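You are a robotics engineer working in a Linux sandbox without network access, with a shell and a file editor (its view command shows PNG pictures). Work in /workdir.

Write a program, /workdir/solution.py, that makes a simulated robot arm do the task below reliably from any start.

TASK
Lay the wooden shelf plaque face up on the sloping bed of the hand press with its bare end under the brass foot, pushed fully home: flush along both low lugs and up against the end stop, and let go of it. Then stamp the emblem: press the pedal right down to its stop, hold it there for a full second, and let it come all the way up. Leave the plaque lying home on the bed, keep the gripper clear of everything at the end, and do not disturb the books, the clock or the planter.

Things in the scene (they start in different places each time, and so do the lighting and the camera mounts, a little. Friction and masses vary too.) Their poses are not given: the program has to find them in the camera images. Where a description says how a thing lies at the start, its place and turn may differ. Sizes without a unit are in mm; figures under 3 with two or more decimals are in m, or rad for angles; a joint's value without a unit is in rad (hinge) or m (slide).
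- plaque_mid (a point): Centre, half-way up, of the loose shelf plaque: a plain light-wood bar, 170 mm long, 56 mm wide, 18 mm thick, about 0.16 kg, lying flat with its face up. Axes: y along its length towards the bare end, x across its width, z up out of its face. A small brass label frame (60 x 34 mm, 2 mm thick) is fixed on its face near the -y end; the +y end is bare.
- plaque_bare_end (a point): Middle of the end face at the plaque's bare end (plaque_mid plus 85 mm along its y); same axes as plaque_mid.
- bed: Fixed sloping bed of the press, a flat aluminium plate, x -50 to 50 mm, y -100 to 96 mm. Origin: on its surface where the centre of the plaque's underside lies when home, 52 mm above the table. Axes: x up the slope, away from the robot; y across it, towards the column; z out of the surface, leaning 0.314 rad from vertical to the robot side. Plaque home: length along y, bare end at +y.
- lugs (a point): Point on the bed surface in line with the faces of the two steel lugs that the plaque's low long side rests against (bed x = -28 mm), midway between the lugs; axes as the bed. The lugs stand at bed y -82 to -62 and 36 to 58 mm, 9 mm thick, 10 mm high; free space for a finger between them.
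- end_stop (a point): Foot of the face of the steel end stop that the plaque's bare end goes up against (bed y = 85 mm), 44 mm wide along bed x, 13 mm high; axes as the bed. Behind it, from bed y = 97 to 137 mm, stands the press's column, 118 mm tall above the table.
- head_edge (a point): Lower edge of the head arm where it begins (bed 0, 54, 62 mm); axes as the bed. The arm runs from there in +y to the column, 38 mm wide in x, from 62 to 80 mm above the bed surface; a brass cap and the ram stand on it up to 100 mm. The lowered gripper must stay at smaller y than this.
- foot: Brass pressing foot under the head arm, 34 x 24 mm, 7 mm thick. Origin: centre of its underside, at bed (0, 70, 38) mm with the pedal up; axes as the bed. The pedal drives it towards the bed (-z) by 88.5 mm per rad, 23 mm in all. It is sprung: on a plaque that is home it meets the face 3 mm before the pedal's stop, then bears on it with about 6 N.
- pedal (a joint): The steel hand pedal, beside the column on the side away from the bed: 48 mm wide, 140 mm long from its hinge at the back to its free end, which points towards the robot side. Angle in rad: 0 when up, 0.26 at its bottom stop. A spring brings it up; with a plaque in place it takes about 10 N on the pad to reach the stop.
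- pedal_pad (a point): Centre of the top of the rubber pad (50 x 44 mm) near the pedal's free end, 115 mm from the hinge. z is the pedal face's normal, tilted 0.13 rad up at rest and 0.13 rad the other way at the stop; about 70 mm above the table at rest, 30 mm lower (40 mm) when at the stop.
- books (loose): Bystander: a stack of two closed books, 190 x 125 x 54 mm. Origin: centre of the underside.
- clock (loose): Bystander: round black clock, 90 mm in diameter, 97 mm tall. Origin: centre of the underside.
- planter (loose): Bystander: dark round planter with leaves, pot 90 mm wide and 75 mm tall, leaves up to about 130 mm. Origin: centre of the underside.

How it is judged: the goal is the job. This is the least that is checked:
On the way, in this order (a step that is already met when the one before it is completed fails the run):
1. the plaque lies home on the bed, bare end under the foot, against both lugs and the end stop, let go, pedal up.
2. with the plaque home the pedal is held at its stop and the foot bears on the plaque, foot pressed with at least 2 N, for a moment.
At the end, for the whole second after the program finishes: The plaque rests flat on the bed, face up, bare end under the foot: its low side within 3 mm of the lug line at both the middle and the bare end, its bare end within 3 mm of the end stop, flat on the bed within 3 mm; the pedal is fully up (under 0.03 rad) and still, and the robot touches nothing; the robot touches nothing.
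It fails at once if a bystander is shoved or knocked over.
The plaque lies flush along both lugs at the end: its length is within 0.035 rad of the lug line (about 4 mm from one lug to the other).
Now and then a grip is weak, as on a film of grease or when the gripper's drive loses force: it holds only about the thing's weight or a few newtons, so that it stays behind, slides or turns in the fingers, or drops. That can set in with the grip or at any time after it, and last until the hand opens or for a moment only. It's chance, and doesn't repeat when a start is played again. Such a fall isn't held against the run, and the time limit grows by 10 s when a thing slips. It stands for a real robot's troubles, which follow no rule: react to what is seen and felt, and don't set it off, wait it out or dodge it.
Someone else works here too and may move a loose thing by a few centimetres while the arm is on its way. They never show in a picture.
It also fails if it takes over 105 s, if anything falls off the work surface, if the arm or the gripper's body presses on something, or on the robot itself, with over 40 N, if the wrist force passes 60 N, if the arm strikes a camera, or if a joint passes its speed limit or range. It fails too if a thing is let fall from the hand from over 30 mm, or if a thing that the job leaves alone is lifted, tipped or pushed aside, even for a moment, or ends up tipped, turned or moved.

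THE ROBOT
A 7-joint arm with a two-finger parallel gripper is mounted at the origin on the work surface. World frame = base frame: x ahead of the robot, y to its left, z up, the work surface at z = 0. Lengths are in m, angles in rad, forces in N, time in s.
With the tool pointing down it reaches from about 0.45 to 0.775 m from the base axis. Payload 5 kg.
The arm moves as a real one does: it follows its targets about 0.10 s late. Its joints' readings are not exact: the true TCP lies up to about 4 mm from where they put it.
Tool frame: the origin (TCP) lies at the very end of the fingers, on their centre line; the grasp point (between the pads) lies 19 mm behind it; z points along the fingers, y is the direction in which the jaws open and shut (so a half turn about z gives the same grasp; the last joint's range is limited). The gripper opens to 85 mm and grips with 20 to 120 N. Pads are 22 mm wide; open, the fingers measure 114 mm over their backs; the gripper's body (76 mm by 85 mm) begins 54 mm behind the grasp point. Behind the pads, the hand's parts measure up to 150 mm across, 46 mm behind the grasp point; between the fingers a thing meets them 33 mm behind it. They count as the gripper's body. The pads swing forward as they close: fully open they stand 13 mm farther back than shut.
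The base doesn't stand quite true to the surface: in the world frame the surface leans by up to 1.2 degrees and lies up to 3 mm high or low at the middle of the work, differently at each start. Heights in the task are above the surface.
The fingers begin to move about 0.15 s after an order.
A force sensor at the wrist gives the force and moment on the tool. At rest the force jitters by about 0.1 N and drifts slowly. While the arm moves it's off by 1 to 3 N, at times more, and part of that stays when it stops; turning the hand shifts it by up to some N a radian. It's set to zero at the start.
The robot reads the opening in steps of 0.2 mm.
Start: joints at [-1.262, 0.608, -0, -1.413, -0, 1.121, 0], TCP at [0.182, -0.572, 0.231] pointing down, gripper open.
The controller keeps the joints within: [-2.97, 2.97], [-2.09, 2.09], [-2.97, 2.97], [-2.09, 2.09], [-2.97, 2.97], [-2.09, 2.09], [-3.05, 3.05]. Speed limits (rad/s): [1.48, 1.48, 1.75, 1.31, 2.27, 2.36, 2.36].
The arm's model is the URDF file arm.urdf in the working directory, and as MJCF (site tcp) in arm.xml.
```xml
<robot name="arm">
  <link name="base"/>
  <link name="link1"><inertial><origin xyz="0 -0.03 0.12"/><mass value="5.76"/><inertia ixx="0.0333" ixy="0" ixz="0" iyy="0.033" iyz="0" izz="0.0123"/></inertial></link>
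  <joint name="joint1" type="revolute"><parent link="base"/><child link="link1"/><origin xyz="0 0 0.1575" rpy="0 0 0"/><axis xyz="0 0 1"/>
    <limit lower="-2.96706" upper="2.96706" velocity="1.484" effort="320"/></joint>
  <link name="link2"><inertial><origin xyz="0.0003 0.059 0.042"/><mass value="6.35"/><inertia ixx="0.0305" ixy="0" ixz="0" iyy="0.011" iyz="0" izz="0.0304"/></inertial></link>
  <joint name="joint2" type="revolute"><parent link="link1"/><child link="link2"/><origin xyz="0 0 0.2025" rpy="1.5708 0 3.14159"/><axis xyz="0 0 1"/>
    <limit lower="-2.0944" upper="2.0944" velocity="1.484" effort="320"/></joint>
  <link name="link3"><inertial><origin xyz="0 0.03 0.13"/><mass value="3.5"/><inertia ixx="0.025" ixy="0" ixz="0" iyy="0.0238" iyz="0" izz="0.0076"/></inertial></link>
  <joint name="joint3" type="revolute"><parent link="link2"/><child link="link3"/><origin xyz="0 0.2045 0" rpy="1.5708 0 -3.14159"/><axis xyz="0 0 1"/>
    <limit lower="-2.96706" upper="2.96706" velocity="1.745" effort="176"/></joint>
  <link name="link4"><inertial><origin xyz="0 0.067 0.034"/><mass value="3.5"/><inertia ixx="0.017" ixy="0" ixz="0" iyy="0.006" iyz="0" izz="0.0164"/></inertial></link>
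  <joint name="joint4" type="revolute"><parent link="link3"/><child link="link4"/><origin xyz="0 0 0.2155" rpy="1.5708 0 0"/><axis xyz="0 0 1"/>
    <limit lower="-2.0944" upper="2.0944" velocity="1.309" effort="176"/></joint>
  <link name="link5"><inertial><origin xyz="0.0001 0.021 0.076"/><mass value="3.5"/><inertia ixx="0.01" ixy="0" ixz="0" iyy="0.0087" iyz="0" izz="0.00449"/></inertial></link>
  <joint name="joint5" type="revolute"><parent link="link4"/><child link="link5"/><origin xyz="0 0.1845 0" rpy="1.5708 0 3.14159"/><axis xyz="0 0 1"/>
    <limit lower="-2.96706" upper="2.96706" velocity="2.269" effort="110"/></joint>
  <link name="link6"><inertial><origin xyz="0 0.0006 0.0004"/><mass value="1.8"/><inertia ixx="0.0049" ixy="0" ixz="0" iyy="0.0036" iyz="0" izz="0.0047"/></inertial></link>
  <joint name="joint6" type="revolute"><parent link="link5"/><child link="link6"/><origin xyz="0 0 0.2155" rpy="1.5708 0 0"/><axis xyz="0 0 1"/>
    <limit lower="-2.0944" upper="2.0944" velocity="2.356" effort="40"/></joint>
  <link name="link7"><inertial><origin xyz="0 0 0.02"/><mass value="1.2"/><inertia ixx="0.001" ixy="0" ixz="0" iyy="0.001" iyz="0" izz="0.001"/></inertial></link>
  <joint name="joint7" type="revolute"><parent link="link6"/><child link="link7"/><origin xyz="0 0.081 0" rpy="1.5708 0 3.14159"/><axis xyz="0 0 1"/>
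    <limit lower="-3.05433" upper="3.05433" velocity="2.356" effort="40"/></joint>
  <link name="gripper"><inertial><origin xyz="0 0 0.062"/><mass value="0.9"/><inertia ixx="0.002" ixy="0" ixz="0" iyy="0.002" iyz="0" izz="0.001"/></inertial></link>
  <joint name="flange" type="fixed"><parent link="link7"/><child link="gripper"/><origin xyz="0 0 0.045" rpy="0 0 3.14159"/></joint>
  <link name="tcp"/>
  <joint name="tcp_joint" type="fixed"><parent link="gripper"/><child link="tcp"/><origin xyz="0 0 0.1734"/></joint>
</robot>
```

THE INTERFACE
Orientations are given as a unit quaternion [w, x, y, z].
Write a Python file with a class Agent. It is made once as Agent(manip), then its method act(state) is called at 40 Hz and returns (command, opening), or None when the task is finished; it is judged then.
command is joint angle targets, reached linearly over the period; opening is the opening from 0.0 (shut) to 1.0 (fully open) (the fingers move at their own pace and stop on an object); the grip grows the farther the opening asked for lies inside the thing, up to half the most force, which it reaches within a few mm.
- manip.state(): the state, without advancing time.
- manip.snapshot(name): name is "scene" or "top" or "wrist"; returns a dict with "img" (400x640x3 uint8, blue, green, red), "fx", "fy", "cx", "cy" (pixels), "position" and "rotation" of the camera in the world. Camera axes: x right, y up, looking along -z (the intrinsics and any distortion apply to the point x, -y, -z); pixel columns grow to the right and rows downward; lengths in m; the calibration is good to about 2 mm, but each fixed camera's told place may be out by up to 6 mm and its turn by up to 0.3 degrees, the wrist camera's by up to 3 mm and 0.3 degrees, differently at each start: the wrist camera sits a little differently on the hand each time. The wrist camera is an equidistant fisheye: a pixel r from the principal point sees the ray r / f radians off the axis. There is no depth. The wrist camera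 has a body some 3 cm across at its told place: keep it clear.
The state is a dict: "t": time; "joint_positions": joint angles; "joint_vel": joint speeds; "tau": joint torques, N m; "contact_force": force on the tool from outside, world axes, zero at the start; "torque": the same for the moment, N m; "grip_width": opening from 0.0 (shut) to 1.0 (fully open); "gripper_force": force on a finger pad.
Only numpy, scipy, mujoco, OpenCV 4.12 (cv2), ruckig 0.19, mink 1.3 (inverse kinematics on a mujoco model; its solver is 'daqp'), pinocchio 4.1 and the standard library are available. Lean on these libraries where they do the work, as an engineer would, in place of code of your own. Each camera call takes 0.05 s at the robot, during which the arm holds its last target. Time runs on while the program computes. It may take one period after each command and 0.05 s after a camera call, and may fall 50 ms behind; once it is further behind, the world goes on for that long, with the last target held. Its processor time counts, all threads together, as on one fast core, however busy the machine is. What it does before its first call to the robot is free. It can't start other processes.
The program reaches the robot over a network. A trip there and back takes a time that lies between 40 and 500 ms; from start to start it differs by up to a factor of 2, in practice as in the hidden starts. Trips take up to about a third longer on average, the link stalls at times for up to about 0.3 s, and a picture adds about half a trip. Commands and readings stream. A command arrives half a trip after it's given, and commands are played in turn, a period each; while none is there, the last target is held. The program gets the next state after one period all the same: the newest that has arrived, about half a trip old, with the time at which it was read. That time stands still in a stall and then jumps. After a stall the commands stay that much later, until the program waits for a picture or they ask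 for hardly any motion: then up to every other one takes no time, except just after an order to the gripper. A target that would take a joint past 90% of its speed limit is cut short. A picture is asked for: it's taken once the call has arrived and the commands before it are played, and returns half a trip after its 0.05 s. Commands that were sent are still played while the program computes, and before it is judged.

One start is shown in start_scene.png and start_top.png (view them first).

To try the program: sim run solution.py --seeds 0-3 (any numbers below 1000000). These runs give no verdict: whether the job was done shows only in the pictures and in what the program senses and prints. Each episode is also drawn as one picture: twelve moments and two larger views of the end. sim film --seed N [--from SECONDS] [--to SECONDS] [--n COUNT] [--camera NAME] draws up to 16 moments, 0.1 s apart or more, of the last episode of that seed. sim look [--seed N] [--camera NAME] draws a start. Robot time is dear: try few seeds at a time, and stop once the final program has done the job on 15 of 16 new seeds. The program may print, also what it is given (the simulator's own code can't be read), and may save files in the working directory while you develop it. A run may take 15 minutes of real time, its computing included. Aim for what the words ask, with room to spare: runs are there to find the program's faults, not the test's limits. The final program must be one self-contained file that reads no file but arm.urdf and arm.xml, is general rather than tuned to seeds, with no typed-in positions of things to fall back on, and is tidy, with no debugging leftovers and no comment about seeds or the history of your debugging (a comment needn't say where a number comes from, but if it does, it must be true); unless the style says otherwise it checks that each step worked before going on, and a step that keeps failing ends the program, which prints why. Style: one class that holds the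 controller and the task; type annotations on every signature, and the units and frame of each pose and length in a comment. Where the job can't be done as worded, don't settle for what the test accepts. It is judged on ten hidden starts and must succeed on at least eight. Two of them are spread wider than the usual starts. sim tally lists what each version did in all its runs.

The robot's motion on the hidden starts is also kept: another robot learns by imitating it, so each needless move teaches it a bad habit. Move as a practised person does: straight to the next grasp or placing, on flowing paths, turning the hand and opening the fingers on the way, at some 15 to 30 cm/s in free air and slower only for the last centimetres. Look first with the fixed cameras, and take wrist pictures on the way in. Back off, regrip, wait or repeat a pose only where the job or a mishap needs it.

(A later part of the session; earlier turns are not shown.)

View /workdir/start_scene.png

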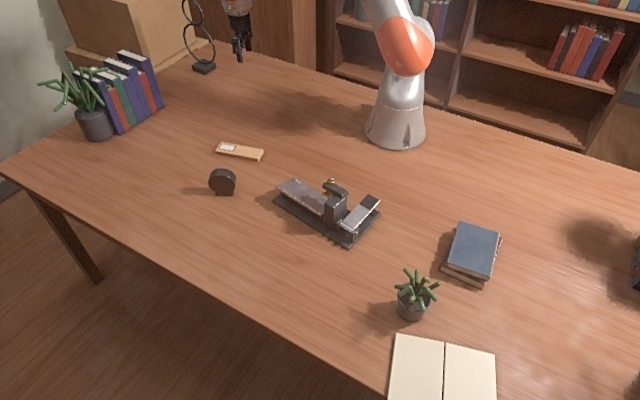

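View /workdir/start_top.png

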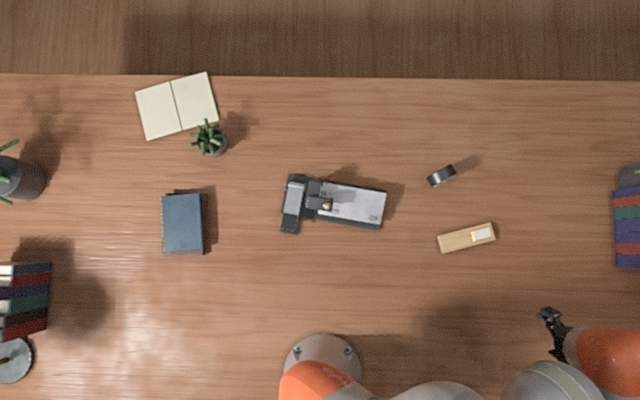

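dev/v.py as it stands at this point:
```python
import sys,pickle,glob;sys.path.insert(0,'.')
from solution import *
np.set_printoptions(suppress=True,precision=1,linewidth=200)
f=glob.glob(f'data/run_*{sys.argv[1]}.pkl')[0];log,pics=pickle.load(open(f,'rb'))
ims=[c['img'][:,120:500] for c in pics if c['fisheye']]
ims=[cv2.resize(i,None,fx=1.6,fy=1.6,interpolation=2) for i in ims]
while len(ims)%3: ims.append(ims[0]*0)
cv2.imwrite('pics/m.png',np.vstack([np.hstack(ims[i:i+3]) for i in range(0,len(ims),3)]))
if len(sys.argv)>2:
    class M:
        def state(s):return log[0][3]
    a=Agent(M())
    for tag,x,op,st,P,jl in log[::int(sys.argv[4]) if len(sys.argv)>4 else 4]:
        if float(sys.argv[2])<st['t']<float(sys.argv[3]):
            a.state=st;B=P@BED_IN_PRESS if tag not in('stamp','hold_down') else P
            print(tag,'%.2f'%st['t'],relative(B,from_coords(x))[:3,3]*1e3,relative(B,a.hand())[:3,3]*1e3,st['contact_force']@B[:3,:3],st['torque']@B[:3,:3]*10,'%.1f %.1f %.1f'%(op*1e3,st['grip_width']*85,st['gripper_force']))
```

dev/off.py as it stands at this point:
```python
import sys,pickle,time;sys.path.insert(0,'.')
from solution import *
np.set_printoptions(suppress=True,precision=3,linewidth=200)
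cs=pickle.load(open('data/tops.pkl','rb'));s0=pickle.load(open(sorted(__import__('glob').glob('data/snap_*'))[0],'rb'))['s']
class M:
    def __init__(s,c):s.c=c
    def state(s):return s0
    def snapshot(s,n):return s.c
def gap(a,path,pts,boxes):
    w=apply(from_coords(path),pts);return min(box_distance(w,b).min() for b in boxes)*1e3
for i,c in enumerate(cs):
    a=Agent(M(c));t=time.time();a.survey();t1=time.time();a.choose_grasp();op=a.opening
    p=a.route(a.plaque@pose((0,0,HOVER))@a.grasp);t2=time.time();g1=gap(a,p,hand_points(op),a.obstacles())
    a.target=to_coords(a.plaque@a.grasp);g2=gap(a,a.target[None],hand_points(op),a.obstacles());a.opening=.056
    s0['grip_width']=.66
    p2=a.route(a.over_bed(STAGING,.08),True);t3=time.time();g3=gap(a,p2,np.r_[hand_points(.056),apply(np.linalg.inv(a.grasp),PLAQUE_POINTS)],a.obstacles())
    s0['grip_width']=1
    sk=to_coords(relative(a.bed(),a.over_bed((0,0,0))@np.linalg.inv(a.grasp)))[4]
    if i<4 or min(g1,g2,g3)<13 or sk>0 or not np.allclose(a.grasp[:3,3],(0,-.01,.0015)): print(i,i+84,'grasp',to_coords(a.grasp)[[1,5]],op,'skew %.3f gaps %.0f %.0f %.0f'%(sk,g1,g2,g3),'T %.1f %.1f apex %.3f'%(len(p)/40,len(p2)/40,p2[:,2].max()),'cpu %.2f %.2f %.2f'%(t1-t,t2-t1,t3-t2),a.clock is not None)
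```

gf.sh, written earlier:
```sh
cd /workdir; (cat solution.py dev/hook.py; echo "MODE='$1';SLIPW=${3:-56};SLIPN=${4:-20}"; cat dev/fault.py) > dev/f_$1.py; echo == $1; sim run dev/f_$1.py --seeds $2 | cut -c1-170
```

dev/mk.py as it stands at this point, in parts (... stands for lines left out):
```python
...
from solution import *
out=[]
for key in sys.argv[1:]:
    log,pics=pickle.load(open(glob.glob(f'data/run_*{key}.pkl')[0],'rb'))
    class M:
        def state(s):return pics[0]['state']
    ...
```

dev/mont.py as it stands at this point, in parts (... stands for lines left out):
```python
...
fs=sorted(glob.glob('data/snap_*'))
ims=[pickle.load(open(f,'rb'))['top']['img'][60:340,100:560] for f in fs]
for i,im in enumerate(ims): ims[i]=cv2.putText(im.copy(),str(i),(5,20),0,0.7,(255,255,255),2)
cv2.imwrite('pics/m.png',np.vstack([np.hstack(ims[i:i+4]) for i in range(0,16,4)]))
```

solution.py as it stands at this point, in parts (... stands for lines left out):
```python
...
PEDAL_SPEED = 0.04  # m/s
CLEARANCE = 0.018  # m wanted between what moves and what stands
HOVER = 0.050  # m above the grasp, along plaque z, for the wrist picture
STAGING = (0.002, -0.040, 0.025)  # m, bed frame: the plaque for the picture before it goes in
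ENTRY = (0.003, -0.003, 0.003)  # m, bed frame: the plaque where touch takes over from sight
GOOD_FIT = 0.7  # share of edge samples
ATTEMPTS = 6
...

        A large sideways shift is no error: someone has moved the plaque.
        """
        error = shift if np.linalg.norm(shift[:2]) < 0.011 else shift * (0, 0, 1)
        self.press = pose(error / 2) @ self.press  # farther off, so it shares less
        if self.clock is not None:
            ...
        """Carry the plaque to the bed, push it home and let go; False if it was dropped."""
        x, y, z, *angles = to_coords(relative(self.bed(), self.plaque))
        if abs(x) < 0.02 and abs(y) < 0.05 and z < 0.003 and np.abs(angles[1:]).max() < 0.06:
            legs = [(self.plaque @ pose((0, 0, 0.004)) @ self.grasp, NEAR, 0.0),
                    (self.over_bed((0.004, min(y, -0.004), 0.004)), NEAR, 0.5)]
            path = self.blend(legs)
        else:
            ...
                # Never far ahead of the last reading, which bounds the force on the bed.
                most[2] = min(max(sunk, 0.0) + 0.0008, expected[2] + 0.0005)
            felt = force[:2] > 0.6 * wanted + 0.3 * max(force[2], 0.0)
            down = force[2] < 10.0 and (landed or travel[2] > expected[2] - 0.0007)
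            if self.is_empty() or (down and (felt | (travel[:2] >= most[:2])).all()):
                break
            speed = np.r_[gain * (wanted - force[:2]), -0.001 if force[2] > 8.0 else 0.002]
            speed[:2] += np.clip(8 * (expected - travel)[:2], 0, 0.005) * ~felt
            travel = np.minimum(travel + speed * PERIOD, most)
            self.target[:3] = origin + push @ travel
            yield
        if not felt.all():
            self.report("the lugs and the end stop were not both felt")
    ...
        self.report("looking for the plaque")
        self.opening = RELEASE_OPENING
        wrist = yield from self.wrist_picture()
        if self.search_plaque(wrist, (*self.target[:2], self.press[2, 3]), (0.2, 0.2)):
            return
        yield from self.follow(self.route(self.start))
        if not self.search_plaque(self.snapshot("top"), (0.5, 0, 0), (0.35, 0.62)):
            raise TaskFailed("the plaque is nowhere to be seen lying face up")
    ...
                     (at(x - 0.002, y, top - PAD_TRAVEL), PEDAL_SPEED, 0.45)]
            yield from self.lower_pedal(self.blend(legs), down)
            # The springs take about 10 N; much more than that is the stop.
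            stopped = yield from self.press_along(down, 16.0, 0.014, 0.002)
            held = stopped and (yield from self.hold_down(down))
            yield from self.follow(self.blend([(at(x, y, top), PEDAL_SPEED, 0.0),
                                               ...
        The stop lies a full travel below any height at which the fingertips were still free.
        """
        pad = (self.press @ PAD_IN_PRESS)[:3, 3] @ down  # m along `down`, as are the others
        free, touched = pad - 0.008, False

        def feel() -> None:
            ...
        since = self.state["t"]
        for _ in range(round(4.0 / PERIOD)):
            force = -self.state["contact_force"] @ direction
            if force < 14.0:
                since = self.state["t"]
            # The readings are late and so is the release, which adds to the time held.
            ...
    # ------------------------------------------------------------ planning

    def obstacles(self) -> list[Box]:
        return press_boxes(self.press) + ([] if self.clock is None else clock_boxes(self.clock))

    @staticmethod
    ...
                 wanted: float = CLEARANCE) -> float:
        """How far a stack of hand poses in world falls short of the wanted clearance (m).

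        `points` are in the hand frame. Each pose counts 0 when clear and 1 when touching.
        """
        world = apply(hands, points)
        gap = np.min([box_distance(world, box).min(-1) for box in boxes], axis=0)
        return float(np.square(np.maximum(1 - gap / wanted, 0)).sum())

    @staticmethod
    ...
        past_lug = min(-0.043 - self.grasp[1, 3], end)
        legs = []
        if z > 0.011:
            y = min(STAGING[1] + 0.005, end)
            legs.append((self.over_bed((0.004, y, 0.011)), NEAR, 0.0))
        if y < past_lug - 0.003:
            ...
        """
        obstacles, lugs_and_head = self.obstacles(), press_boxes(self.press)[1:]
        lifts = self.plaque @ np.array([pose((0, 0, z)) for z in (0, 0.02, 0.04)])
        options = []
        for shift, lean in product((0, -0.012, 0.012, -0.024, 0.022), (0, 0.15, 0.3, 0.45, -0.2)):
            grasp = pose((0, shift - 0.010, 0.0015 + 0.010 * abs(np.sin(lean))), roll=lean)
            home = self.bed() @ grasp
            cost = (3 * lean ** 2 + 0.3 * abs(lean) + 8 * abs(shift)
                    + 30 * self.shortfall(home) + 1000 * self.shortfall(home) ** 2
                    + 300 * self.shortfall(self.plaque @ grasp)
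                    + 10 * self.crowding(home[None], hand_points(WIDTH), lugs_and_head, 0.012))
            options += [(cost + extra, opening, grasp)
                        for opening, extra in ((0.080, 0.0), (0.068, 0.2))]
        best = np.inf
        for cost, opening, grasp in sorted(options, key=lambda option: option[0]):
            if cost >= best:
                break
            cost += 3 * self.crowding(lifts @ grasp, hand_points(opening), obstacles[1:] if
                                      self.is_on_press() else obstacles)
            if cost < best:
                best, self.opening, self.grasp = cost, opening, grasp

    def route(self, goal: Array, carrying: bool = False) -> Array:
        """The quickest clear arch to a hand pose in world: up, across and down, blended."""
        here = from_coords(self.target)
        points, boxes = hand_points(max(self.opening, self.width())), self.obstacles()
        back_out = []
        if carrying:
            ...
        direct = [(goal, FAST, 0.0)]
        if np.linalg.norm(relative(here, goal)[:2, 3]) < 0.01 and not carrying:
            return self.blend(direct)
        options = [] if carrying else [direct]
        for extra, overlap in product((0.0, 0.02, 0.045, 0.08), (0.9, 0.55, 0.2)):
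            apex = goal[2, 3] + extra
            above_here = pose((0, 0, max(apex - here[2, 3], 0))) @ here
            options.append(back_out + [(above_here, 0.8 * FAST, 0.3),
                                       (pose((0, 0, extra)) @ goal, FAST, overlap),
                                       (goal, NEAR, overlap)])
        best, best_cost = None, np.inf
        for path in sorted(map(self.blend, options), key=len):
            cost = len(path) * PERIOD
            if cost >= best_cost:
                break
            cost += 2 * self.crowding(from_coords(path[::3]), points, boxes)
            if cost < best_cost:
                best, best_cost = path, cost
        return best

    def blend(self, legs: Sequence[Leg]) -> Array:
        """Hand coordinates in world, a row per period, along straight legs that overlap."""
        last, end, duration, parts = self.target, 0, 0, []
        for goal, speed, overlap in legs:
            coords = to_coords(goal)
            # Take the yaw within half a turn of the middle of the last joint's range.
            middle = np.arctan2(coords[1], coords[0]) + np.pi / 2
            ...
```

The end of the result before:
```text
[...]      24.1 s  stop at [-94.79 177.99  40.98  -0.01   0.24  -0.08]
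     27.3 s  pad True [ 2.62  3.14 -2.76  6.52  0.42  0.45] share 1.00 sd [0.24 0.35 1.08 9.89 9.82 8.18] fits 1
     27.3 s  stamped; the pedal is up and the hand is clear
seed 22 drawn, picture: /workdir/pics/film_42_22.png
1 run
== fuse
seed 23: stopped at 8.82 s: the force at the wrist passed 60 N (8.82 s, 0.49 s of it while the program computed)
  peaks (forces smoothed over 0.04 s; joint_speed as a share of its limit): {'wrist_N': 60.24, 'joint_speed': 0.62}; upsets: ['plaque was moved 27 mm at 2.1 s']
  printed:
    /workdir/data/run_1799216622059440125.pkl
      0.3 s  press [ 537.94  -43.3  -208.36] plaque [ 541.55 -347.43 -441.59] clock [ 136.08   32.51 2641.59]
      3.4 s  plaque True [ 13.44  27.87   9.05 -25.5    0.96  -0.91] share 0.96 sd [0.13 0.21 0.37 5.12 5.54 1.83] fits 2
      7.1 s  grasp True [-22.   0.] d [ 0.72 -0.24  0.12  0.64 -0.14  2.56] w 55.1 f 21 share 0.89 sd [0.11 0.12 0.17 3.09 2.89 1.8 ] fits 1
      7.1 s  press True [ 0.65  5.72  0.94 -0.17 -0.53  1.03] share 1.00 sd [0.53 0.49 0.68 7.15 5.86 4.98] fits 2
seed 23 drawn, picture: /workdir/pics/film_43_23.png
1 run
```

```bash
cd /workdir; python dev/v.py 585996749767 20 24.5 8 | cut -c1-150; sim film --seed 22 --from 6.4 --to 10 --n 8 --camera wrist
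cat > dev/e5.py <<'E'
import sys,pickle,glob,time;sys.path.insert(0,'.')
from solution import *
np.set_printoptions(suppress=True,precision=1,linewidth=200)
for f in sorted(glob.glob('data/snap_*')):
    d=pickle.load(open(f,'rb'))
    class M:
        def state(s):return d['s']
        def snapshot(s,n):return d[n]
    a=Agent(M());a.survey();K=a.plaque;t=time.time()
    ok=a.search_plaque(a.snapshot('scene'),K[:3,3]+(.05,.08,0),(.25,.25));print(ok,to_coords(relative(K,a.plaque))[[0,1,3]]*1e3,round(time.time()-t,2),end=' | ')
E
python dev/e5.py
```

```text
stamp 20.17 [-94.7 178.   62.9] [-94.6 161.8 120.7] [-0.1  1.4  1.1] [ 0.9 -0.  -0. ] 0.0 0.0 0.0
stamp 20.35 [-94.8 178.   54.9] [-94.  176.8 101.4] [0.3 1.  0.4] [ 0.5 -0.1 -0.1] 0.0 0.0 0.0
stamp 20.46 [-94.8 178.   50.8] [-94.  177.9  88.4] [-0.6  0.7  0.1] [ 0.1 -0.1 -0.1] 0.0 0.0 0.0
stamp 20.71 [-94.8 178.   49.7] [-94.7 178.   66.3] [-1.2  0.2  0.9] [-0.1  2.3  0. ] 0.0 0.0 0.6
stamp 20.93 [-94.8 178.   48.5] [-94.9 178.   57.4] [-1.8  0.1  2.1] [-0.2  3.6 -0. ] 0.0 0.0 1.1
stamp 21.17 [-94.8 178.   48.4] [-95.  178.   51.1] [-3.  -0.2  2.7] [-0.5  6.1 -0.1] 0.0 -0.0 1.4
stamp 21.27 [-94.8 178.   48.4] [-95.  178.   50.4] [-3.1 -0.1  2.9] [-0.6  6.7 -0. ] 0.0 -0.0 1.4
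stamp 21.55 [-94.8 178.   47.2] [-95.  178.   48.7] [-3.5 -0.3  2.9] [-0.8  6.8  0. ] 0.0 -0.0 1.5
stamp 21.77 [-94.8 178.   46.4] [-95.  178.   48.4] [-3.5 -0.1  3.1] [-0.8  6.9 -0. ] 0.0 -0.0 1.5
stamp 21.94 [-94.8 178.   45.9] [-95.  178.   47.9] [-3.3 -0.3  3. ] [-0.9  7.  -0. ] 0.0 -0.0 1.6
stamp 22.15 [-94.8 178.   44.9] [-95.  178.   46.9] [-3.5 -0.2  3.3] [-1.   6.9 -0.1] 0.0 -0.0 1.6
stamp 22.32 [-94.8 178.   44.4] [-95.  178.   46.4] [-3.6 -0.3  3.4] [-1.   6.8 -0.1] 0.0 -0.0 1.7
stamp 22.56 [-94.8 178.   43.5] [-95.  178.   45.4] [-4.  -0.4  5.9] [-1.5  7.8 -0. ] 0.0 -0.0 2.9
stamp 22.76 [-94.8 178.   42.6] [-95.  178.   44.6] [-4.  -0.7  6.2] [-1.6  7.9 -0.1] 0.0 -0.0 3.2
stamp 22.84 [-94.8 178.   42.5] [-95.  178.   44.5] [-4.1 -0.8  6.4] [-1.7  8.  -0.1] 0.0 -0.0 3.2
stamp 23.18 [-94.8 178.   41.6] [-94.9 178.   43.1] [-4.  -0.9  7.2] [-1.9  7.8  0. ] 0.0 -0.0 3.8
stamp 23.32 [-94.8 178.   40.9] [-94.9 178.   42.9] [-4.  -0.8  7.6] [-2.1  8.  -0. ] 0.0 -0.0 3.9
stamp 23.54 [-94.8 178.   40.6] [-94.9 178.   42.6] [-4.3 -1.   7.9] [-2.1  8.1 -0.2] 0.0 -0.0 4.0
stamp 23.77 [-94.8 178.   39.7] [-94.9 178.   41.5] [-4.  -1.1  9.2] [-2.3  7.5 -0.1] 0.0 -0.0 4.8
stamp 23.97 [-94.8 178.   39.1] [-94.8 178.   41.1] [-5.2 -1.6 15. ] [-3.6 10.3 -0.1] 0.0 -0.0 7.7
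hold_down 24.14 [-94.8 178.   39. ] [-94.8 178.   40.8] [-6.  -1.9 18.4] [-4.3 11.6 -0.1] 0.0 -0.0 9.4
hold_down 24.27 [-94.8 178.   39. ] [-94.7 178.   40.4] [-7.  -2.4 23.1] [-5.2 13.6 -0.1] 0.0 -0.0 11.8
hold_down 24.48 [-94.8 178.   39.1] [-94.6 178.   39.8] [-8.7 -3.  30.8] [-6.8 17.2 -0.1] 0.0 -0.0 15.7
picture: /workdir/pics/part_2_22.png
True [13.6 -1.8 -0. ] 0.18 | True [-11.2   5.6  -0. ] 0.18 | True [-6.1 13.7 -0. ] 0.17 | True [ 2.8 17.3 -0. ] 0.19 | True [-0.4 -9.  -0. ] 0.18 | True [ 8.   8.9 50. ] 0.16 | True [ 1.1  6.  -0. ] 0.17 | True [  5.9   4.1 -50. ] 0.12 | True [ 3.6  4.5 -0. ] 0.15 | True [1.9 6.4 0. ] 0.11 | True [ 7.8  3.8 -0. ] 0.12 | True [  5.6   2.2 -50. ] 0.14 | True [  3.3  -0.6 -50. ] 0.13 | True [-3.  -1.9 -0. ] 0.17 | True [  9.6   3.2 -50. ] 0.17 | True [ 7.9 11.7 -0. ] 0.16 |
```

View /workdir/pics/part_2_22.png

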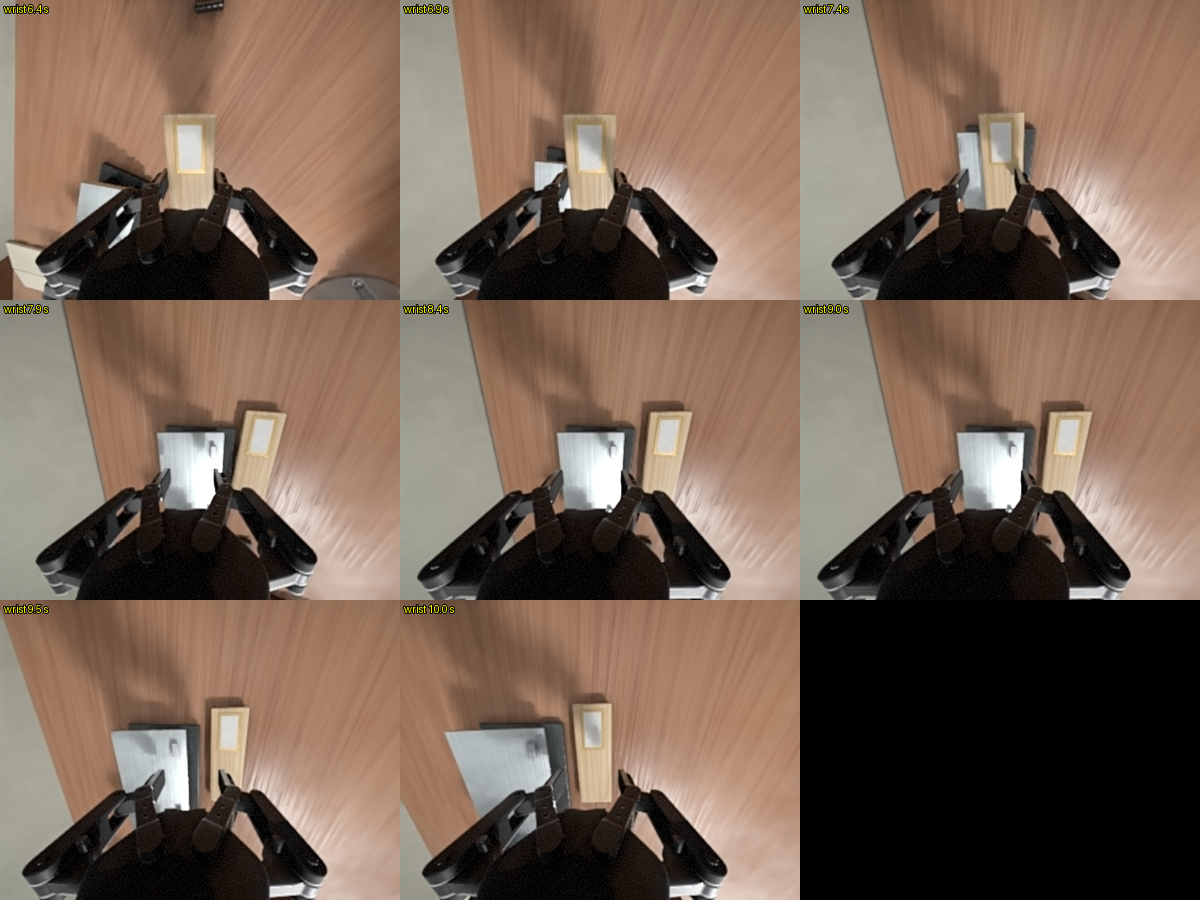

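```bash
cd /workdir; python - <<'E'
exec(open('dev/ed.py').read())
rep('STAGING = (0.002, -0.040, 0.025)','STAGING = (0.002, -0.044, 0.025)')
rep('STAGING[1] + 0.005, end)','STAGING[1] + 0.008, end)')
rep('ENTRY = (0.003, -0.003, 0.003)','ENTRY = (0.003, -0.003, 0.0042)')
rep('travel[2] > expected[2] - 0.0007','travel[2] > expected[2] - 0.0010')
rep('< 0.011 else shift','< 0.013 else shift')
rep('pad - 0.008, False','pad - 0.007, False')
rep('(0.004, min(y, -0.004), 0.004)','(0.004, min(y, -0.004), 0.006)')
rep('self.plaque @ pose((0, 0, 0.004)) @ self.grasp','self.plaque @ pose((0, 0, 0.006)) @ self.grasp')
rep('''            speed[:2] += np.clip(8 * (expected - travel)[:2], 0, 0.005) * ~felt
''','''            speed[:2] += np.clip(8 * (expected - travel)[:2], 0, 0.005) * ~felt
            if not landed and travel[2] < 0.001:
                speed[0] = min(speed[0], 0.002)  # get well below the lugs' tops first
''')
rep('''        return press_boxes(self.press) + ([] if self.clock is None else clock_boxes(self.clock))''','''        """The bed, then the rest of the press, then the clock."""
        base = [(self.press, (x0, y0, 0.0), (x1, y1, 0.008)) for x0, x1, y0, y1 in (BASE, BASE_WING)]
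        return press_boxes(self.press) + base + ([] if self.clock is None else clock_boxes(self.clock))''')
rep('''Each pose counts 0 when clear and 1 when touching.
''','''A pose counts 0 when clear, and steeply more
        within the last 3 mm.
''')
rep('''        return float(np.square(np.maximum(1 - gap / wanted, 0)).sum())''','''        return float(sum(np.square(np.maximum(1 - gap / limit, 0)).sum() for limit in (wanted, 0.003)))''')
between('        options = []\n        for shift, lean','    def route','''        options = []
        for shift, lean in product((0, -0.012, 0.012, -0.024, 0.022),
                                   (0, 0.15, 0.3, 0.45, 0.6, -0.2)):
            grasp = pose((0, shift - 0.010, 0.002 + 0.010 * abs(np.sin(lean))), roll=lean)
            home = self.bed() @ grasp
            cost = (3 * lean ** 2 + max(0.3 * lean, -1.2 * lean) + 8 * abs(shift)
                    + 25 * self.shortfall(home) + 1000 * self.shortfall(home) ** 2
                    + 300 * self.shortfall(self.plaque @ grasp)
                    + 10 * self.crowding(home[None], hand_points(WIDTH), lugs_and_head, 0.012))
            options += [(cost + extra, opening, pose((0, 0, higher)) @ grasp)
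                        for opening, higher, extra in
                        ((0.080, 0.0, 0.0), (0.068, 0.0, 0.2), (0.068, 0.004, 1.0))]
        if self.is_on_press():
            obstacles = obstacles[1:]
        best = np.inf
        for cost, opening, grasp in sorted(options, key=lambda option: option[0]):
            if cost >= best:
                break
            cost += 3 * self.crowding(lifts @ grasp, hand_points(opening), obstacles)
            if cost < best:
                best, self.opening, self.grasp = cost, opening, grasp

''')
rep('''        if self.search_plaque(wrist, (*self.target[:2], self.press[2, 3]), (0.2, 0.2)):
            return
''','''        below = (*self.target[:2], self.press[2, 3])  # m, world
        if (self.search_plaque(wrist, below, (0.2, 0.2))
                or self.search_plaque(self.snapshot("scene"), below, (0.3, 0.3))):
            return
''')
rep('self.press_along(down, 16.0, 0.014, 0.002)','self.press_along(down, 15.0, 0.016, 0.0019)')
rep('if force < 14.0:','if force < 13.5:')
save()
E
OMP_NUM_THREADS=1 python dev/off.py | tail -17;  bash dev/gf.sh behind 24; bash dev/gf.sh slip 25 55.9 30; bash dev/gf.sh edge 26; bash dev/gf.sh lug 27
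```

```text
79 163 grasp [-0.01  0.  ] 0.08 skew 0.000 gaps 107 98 18 T 2.4 1.4 apex 0.080 cpu 0.40 0.04 0.03 True
80 164 grasp [-0.01  0.  ] 0.08 skew 0.000 gaps 142 121 18 T 2.2 1.4 apex 0.080 cpu 0.38 0.03 0.03 True
81 165 grasp [-0.01  0.  ] 0.08 skew 0.000 gaps 79 72 18 T 1.9 2.1 apex 0.080 cpu 0.35 0.03 0.02 True
82 166 grasp [-0.01  0.  ] 0.08 skew 0.000 gaps 149 147 18 T 2.1 1.6 apex 0.080 cpu 0.32 0.03 0.02 True
83 167 grasp [-0.01  0.  ] 0.08 skew 0.000 gaps 67 58 18 T 2.1 1.8 apex 0.080 cpu 0.33 0.04 0.03 True
84 168 grasp [-0.01  0.  ] 0.08 skew 0.000 gaps 151 135 18 T 1.9 1.6 apex 0.080 cpu 0.36 0.03 0.02 True
85 169 grasp [-0.01  0.  ] 0.08 skew 0.000 gaps 288 280 18 T 1.9 1.9 apex 0.080 cpu 0.36 0.03 0.02 False
86 170 grasp [-0.01  0.  ] 0.08 skew 0.000 gaps 173 172 18 T 1.8 1.9 apex 0.080 cpu 0.35 0.03 0.02 True
87 171 grasp [-0.01  0.  ] 0.08 skew 0.000 gaps 139 133 18 T 1.8 2.4 apex 0.080 cpu 0.37 0.03 0.03 True
88 172 grasp [-0.01  0.  ] 0.08 skew 0.000 gaps 143 142 18 T 1.6 2.2 apex 0.080 cpu 0.34 0.05 0.03 True
89 173 grasp [-0.01  0.  ] 0.08 skew 0.000 gaps 113 107 18 T 2.0 2.0 apex 0.080 cpu 0.42 0.04 0.03 True
90 174 grasp [-0.01  0.  ] 0.08 skew 0.000 gaps 160 154 18 T 2.0 1.6 apex 0.080 cpu 0.40 0.03 0.04 True
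91 175 grasp [-0.01  0.  ] 0.08 skew 0.000 gaps 194 190 18 T 1.8 2.3 apex 0.080 cpu 0.44 0.04 0.04 True
92 176 grasp [-0.01  0.  ] 0.08 skew 0.000 gaps 94 85 18 T 2.3 1.8 apex 0.080 cpu 0.35 0.03 0.02 True
93 177 grasp [-0.01  0.  ] 0.08 skew 0.000 gaps 56 47 18 T 2.0 1.4 apex 0.080 cpu 0.36 0.04 0.02 True
94 178 grasp [-0.01  0.  ] 0.08 skew 0.000 gaps 184 180 18 T 1.6 2.0 apex 0.080 cpu 0.33 0.04 0.03 True
95 179 grasp [-0.01  0.  ] 0.08 skew 0.000 gaps 115 100 18 T 2.2 1.4 apex 0.080 cpu 0.41 0.04 0.03 True
== behind
seed 24: ran (33.62 s, 0.88 s of it while the program computed)
  peaks (forces smoothed over 0.04 s; joint_speed as a share of its limit): {'wrist_N': 34.13, 'joint_speed': 0.73}; upsets: ['plaque was moved 35 mm at 2.1 s']
  printed:
    /workdir/data/run_1799216755263484746.pkl
      0.4 s  press [474.4   19.42  -8.6 ] plaque [ 345.66 -246.41 -641.59] clock None
      3.4 s  plaque True [ -3.79 -39.68  -8.73 -18.67  -3.12  13.69] share 0.89 sd [0.09 0.18 0.24 2.44 5.14 1.13] fits 2
      5.3 s  FAULT behind
      6.4 s  looking for the plaque
     13.7 s  plaque True [ 12.25 -11.52  -8.7   -6.12  -1.45  16.73] share 0.97 sd [0.11 0.29 0.28 2.45 5.14 1.3 ] fits 2
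     17.8 s  grasp True [-34. 450.] d [-1.57 -0.26  0.33 -5.06 -1.91  3.76] w 55.1 f 21 share 0.91 sd [0.1  0.17 0.15 2.23 2.78 1.7 ] fits 1
     17.8 s  press True [ 10.01 -10.53   2.84  -1.48  -3.51  17.62] share 0.98 sd [0.34 0.36 0.3  2.83 4.69 2.74] fits 2
     22.5 s  pushed 3.57s F [ 9.21 -4.85 -0.37] at [-1.07 -1.04  0.65 -1.04 -0.88 -1.72]
     24.5 s  press True [-0.04 -0.03  0.09 -1.66 -5.54  4.31] share 0.95 sd [0.21 0.25 0.2  2.14 4.36 1.46] fits 1
     24.5 s  HOME True [-0.59  1.14 -0.37 -1.33  1.04 -2.97] share 0.94 sd [0.1  0.28 0.24 2.25 4.99 1.37] fits 2
     29.0 s  stop at [-94.83 177.94  40.57  -0.05   0.27  -0.15]
     32.1 s  pad True [ 1.59  2.67 -1.56 -1.71  1.52 -0.44] share 1.00 sd [0.23 0.35 1.05 9.89 9.81 7.99] fits 1
     32.1 s  stamped; the pedal is up and the hand is clear
seed 24 drawn, picture: /workdir/pics/film_44_24.png
1 run
== slip
seed 25: ran (37.95 s, 0.47 s of it while the program computed)
  peaks (forces smoothed over 0.04 s; joint_speed as a share of its limit): {'wrist_N': 35.49, 'joint_speed': 0.67}
  printed:
    /workdir/data/run_1799216790230466026.pkl
      0.5 s  press [517.27 -43.84 -64.34] plaque [ 426.33 -317.87  358.41] clock [ 216.67 -115.11 2041.59]
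      3.4 s  plaque True [  5.35  -2.38   4.63 -42.07   0.24  -1.55] share 0.99 sd [0.11 0.14 0.34 4.82 5.65 1.31] fits 1
      5.7 s  FAULT slip
      7.4 s  looking for the plaque
     10.6 s  plaque True [ -1.36  -0.73   1.87 -21.41   1.5   -2.41] share 1.00 sd [0.11 0.24 0.34 4.72 5.53 1.32] fits 1
     14.6 s  grasp True [-34. 150.] d [-1.73 -0.4   0.27 -3.39 -1.53  2.08] w 55.1 f 20 share 0.85 sd [0.14 0.14 0.16 2.79 2.9  2.11] fits 1
     14.6 s  press True [  6.27  -0.03   0.74 -16.31   0.11   1.85] share 1.00 sd [0.57 0.56 0.69 7.04 5.6  5.29] fits 2
     18.2 s  pushed 2.48s F [ 6.4  -9.46  1.64] at [-0.02 -0.93  1.71 -1.43 -1.75 -2.47]
     20.5 s  press True [-0.39 -1.91 -0.3  -2.32 -0.77 -2.3 ] share 0.92 sd [0.31 0.24 0.28 3.2  5.83 2.03] fits 1
     20.5 s  HOME True [ 0.56  2.92 -1.4   5.04  1.32  8.51] share 0.95 sd [0.12 0.25 0.31 4.9  5.58 1.49] fits 2
     23.8 s  grasp True [-10.   0.] d [-1.91  0.04 -0.03 -1.75  0.18  4.17] w 55.3 f 22 share 0.89 sd [0.11 0.1  0.16 3.22 2.89 1.85] fits 1
     23.8 s  press True [-0.11  2.5  -0.67  3.8   0.34  1.86] share 0.99 sd [0.3  0.27 0.36 5.13 5.97 2.99] fits 2
     26.5 s  pushed 2.43s F [ 7.88 -6.58  2.43] at [ 0.46  0.7   1.64 -0.84 -2.31 -0.65]
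     28.7 s  press True [ 0.3  -0.3   0.13 -3.14  1.43 -3.45] share 0.98 sd [0.31 0.19 0.27 3.46 5.87 2.07] fits 1
     28.7 s  HOME True [ 0.09  0.66 -1.59 12.16  1.05 -1.3 ] share 1.00 sd [0.11 0.15 0.31 4.96 5.64 1.4 ] fits 2
     32.9 s  stop at [-94.89 177.95  39.48   0.01   0.4   -0.17]
     36.5 s  pad True [ 2.07  1.38 -2.18  8.68  1.76 -0.42] share 0.95 sd [0.3  0.38 1.19 9.88 9.84 8.51] fits 1
     36.5 s  stamped; the pedal is up and the hand is clear
seed 25 drawn, picture: /workdir/pics/film_45_25.png
1 run
== edge
seed 26: ran (51.92 s, 2.97 s of it while the program computed)
  peaks (forces smoothed over 0.04 s; joint_speed as a share of its limit): {'wrist_N': 7.09, 'joint_speed': 0.77}
  printed:
    /workdir/data/run_1799216838077430089.pkl
      0.3 s  press [609.58 -54.24  95.25] plaque [ 392.03 -257.79 -791.59] clock [ 265.35  107.95 2591.59]
      3.0 s  plaque True [11.62  3.43  1.28  9.91  0.36 -5.06] share 0.98 sd [0.12 0.16 0.36 4.96 5.61 1.47] fits 2
      5.5 s  FAULT edge
      6.6 s  looking for the plaque
     11.1 s  plaque True [ -2.99   6.61  19.18  25.78 369.25   7.77] share 0.58 sd [ 0.95  0.85  1.69 10.16 22.28  5.35] fits 20
     14.8 s  no grip on the plaque
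     15.9 s  looking for the plaque
     21.4 s  plaque True [   4.44    2.88    2.74   -4.33 -271.97  -30.12] share 0.59 sd [ 0.71  0.38  1.13  4.6  21.99  4.56] fits 20
     24.8 s  no grip on the plaque
     25.8 s  looking for the plaque
     27.9 s  plaque True [   5.44   -0.16   10.82    9.11 -415.26  -33.33] share 0.76 sd [ 0.19  0.44  1.25  8.95 21.91  4.12] fits 20
     32.0 s  no grip on the plaque
     33.0 s  looking for the plaque
     35.7 s  plaque True [   5.57    0.57   10.78   10.17 -407.91  -23.17] share 0.74 sd [ 0.22  0.49  1.39  9.49 21.79  4.19] fits 20
     39.4 s  no grip on the plaque
     40.5 s  looking for the plaque
     45.0 s  plaque True [ -4.65   1.52  18.26  16.65 358.65  29.63] share 0.32 sd [ 1.06  1.75  1.82 11.1  33.67 10.11] fits 20
     48.7 s  no grip on the plaque
     49.8 s  looking for the plaque
    Giving up at 49.9 s: the plaque is still not home after every attempt.
seed 26 drawn, picture: /workdir/pics/film_46_26.png
1 run
== lug
seed 27: stopped at 10.99 s: the force at the wrist passed 60 N (10.99 s, 0.53 s of it while the program computed)
  peaks (forces smoothed over 0.04 s; joint_speed as a share of its limit): {'wrist_N': 73.75, 'joint_speed': 0.58}; upsets: ['plaque was moved 32 mm at 2.1 s']
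  printed:
    /workdir/data/run_1799216907110770653.pkl
      0.5 s  press [570.67 105.06 -93.82] plaque [ 522.01 -384.35 -391.59] clock [ 160.47  121.25 2391.59]
      3.6 s  plaque True [-37.58   4.56  -4.96 -35.98  -0.07   2.63] share 0.97 sd [0.14 0.17 0.49 5.63 5.64 1.73] fits 2
      7.3 s  FAULT lug
      8.6 s  looking for the plaque
seed 27 drawn, picture: /workdir/pics/film_47_27.png
1 run
```

View /workdir/pics/film_46_26.png

View /workdir/pics/film_47_27.png

```bash
cd /workdir; cat > dev/all.py <<'E'
import sys,pickle,glob,cv2,numpy as np
out=[]
for k in sys.argv[1:]:
    key,idx=k.split(':');log,pics=pickle.load(open(glob.glob(f'data/run_*{key}.pkl')[0],'rb'))
    for i in idx.split(','):
        c=pics[int(i)];out.append(cv2.putText(c['img'].copy(),f'{key[-4:]}:{i} {c["state"]["t"]:.1f} {c["tag"]}',(5,20),0,.6,(255,255,255),2))
while len(out)%3: out.append(out[0]*0)
cv2.imwrite('pics/m.png',np.vstack([np.hstack(out[k:k+3]) for k in range(0,len(out),3)]))
E
python dev/all.py 5263484746:2,3 2807646714:2 0230466026:2,4,5 8077430089:2,3,4 7110770653:2,-1
```

View /workdir/pics/m.png

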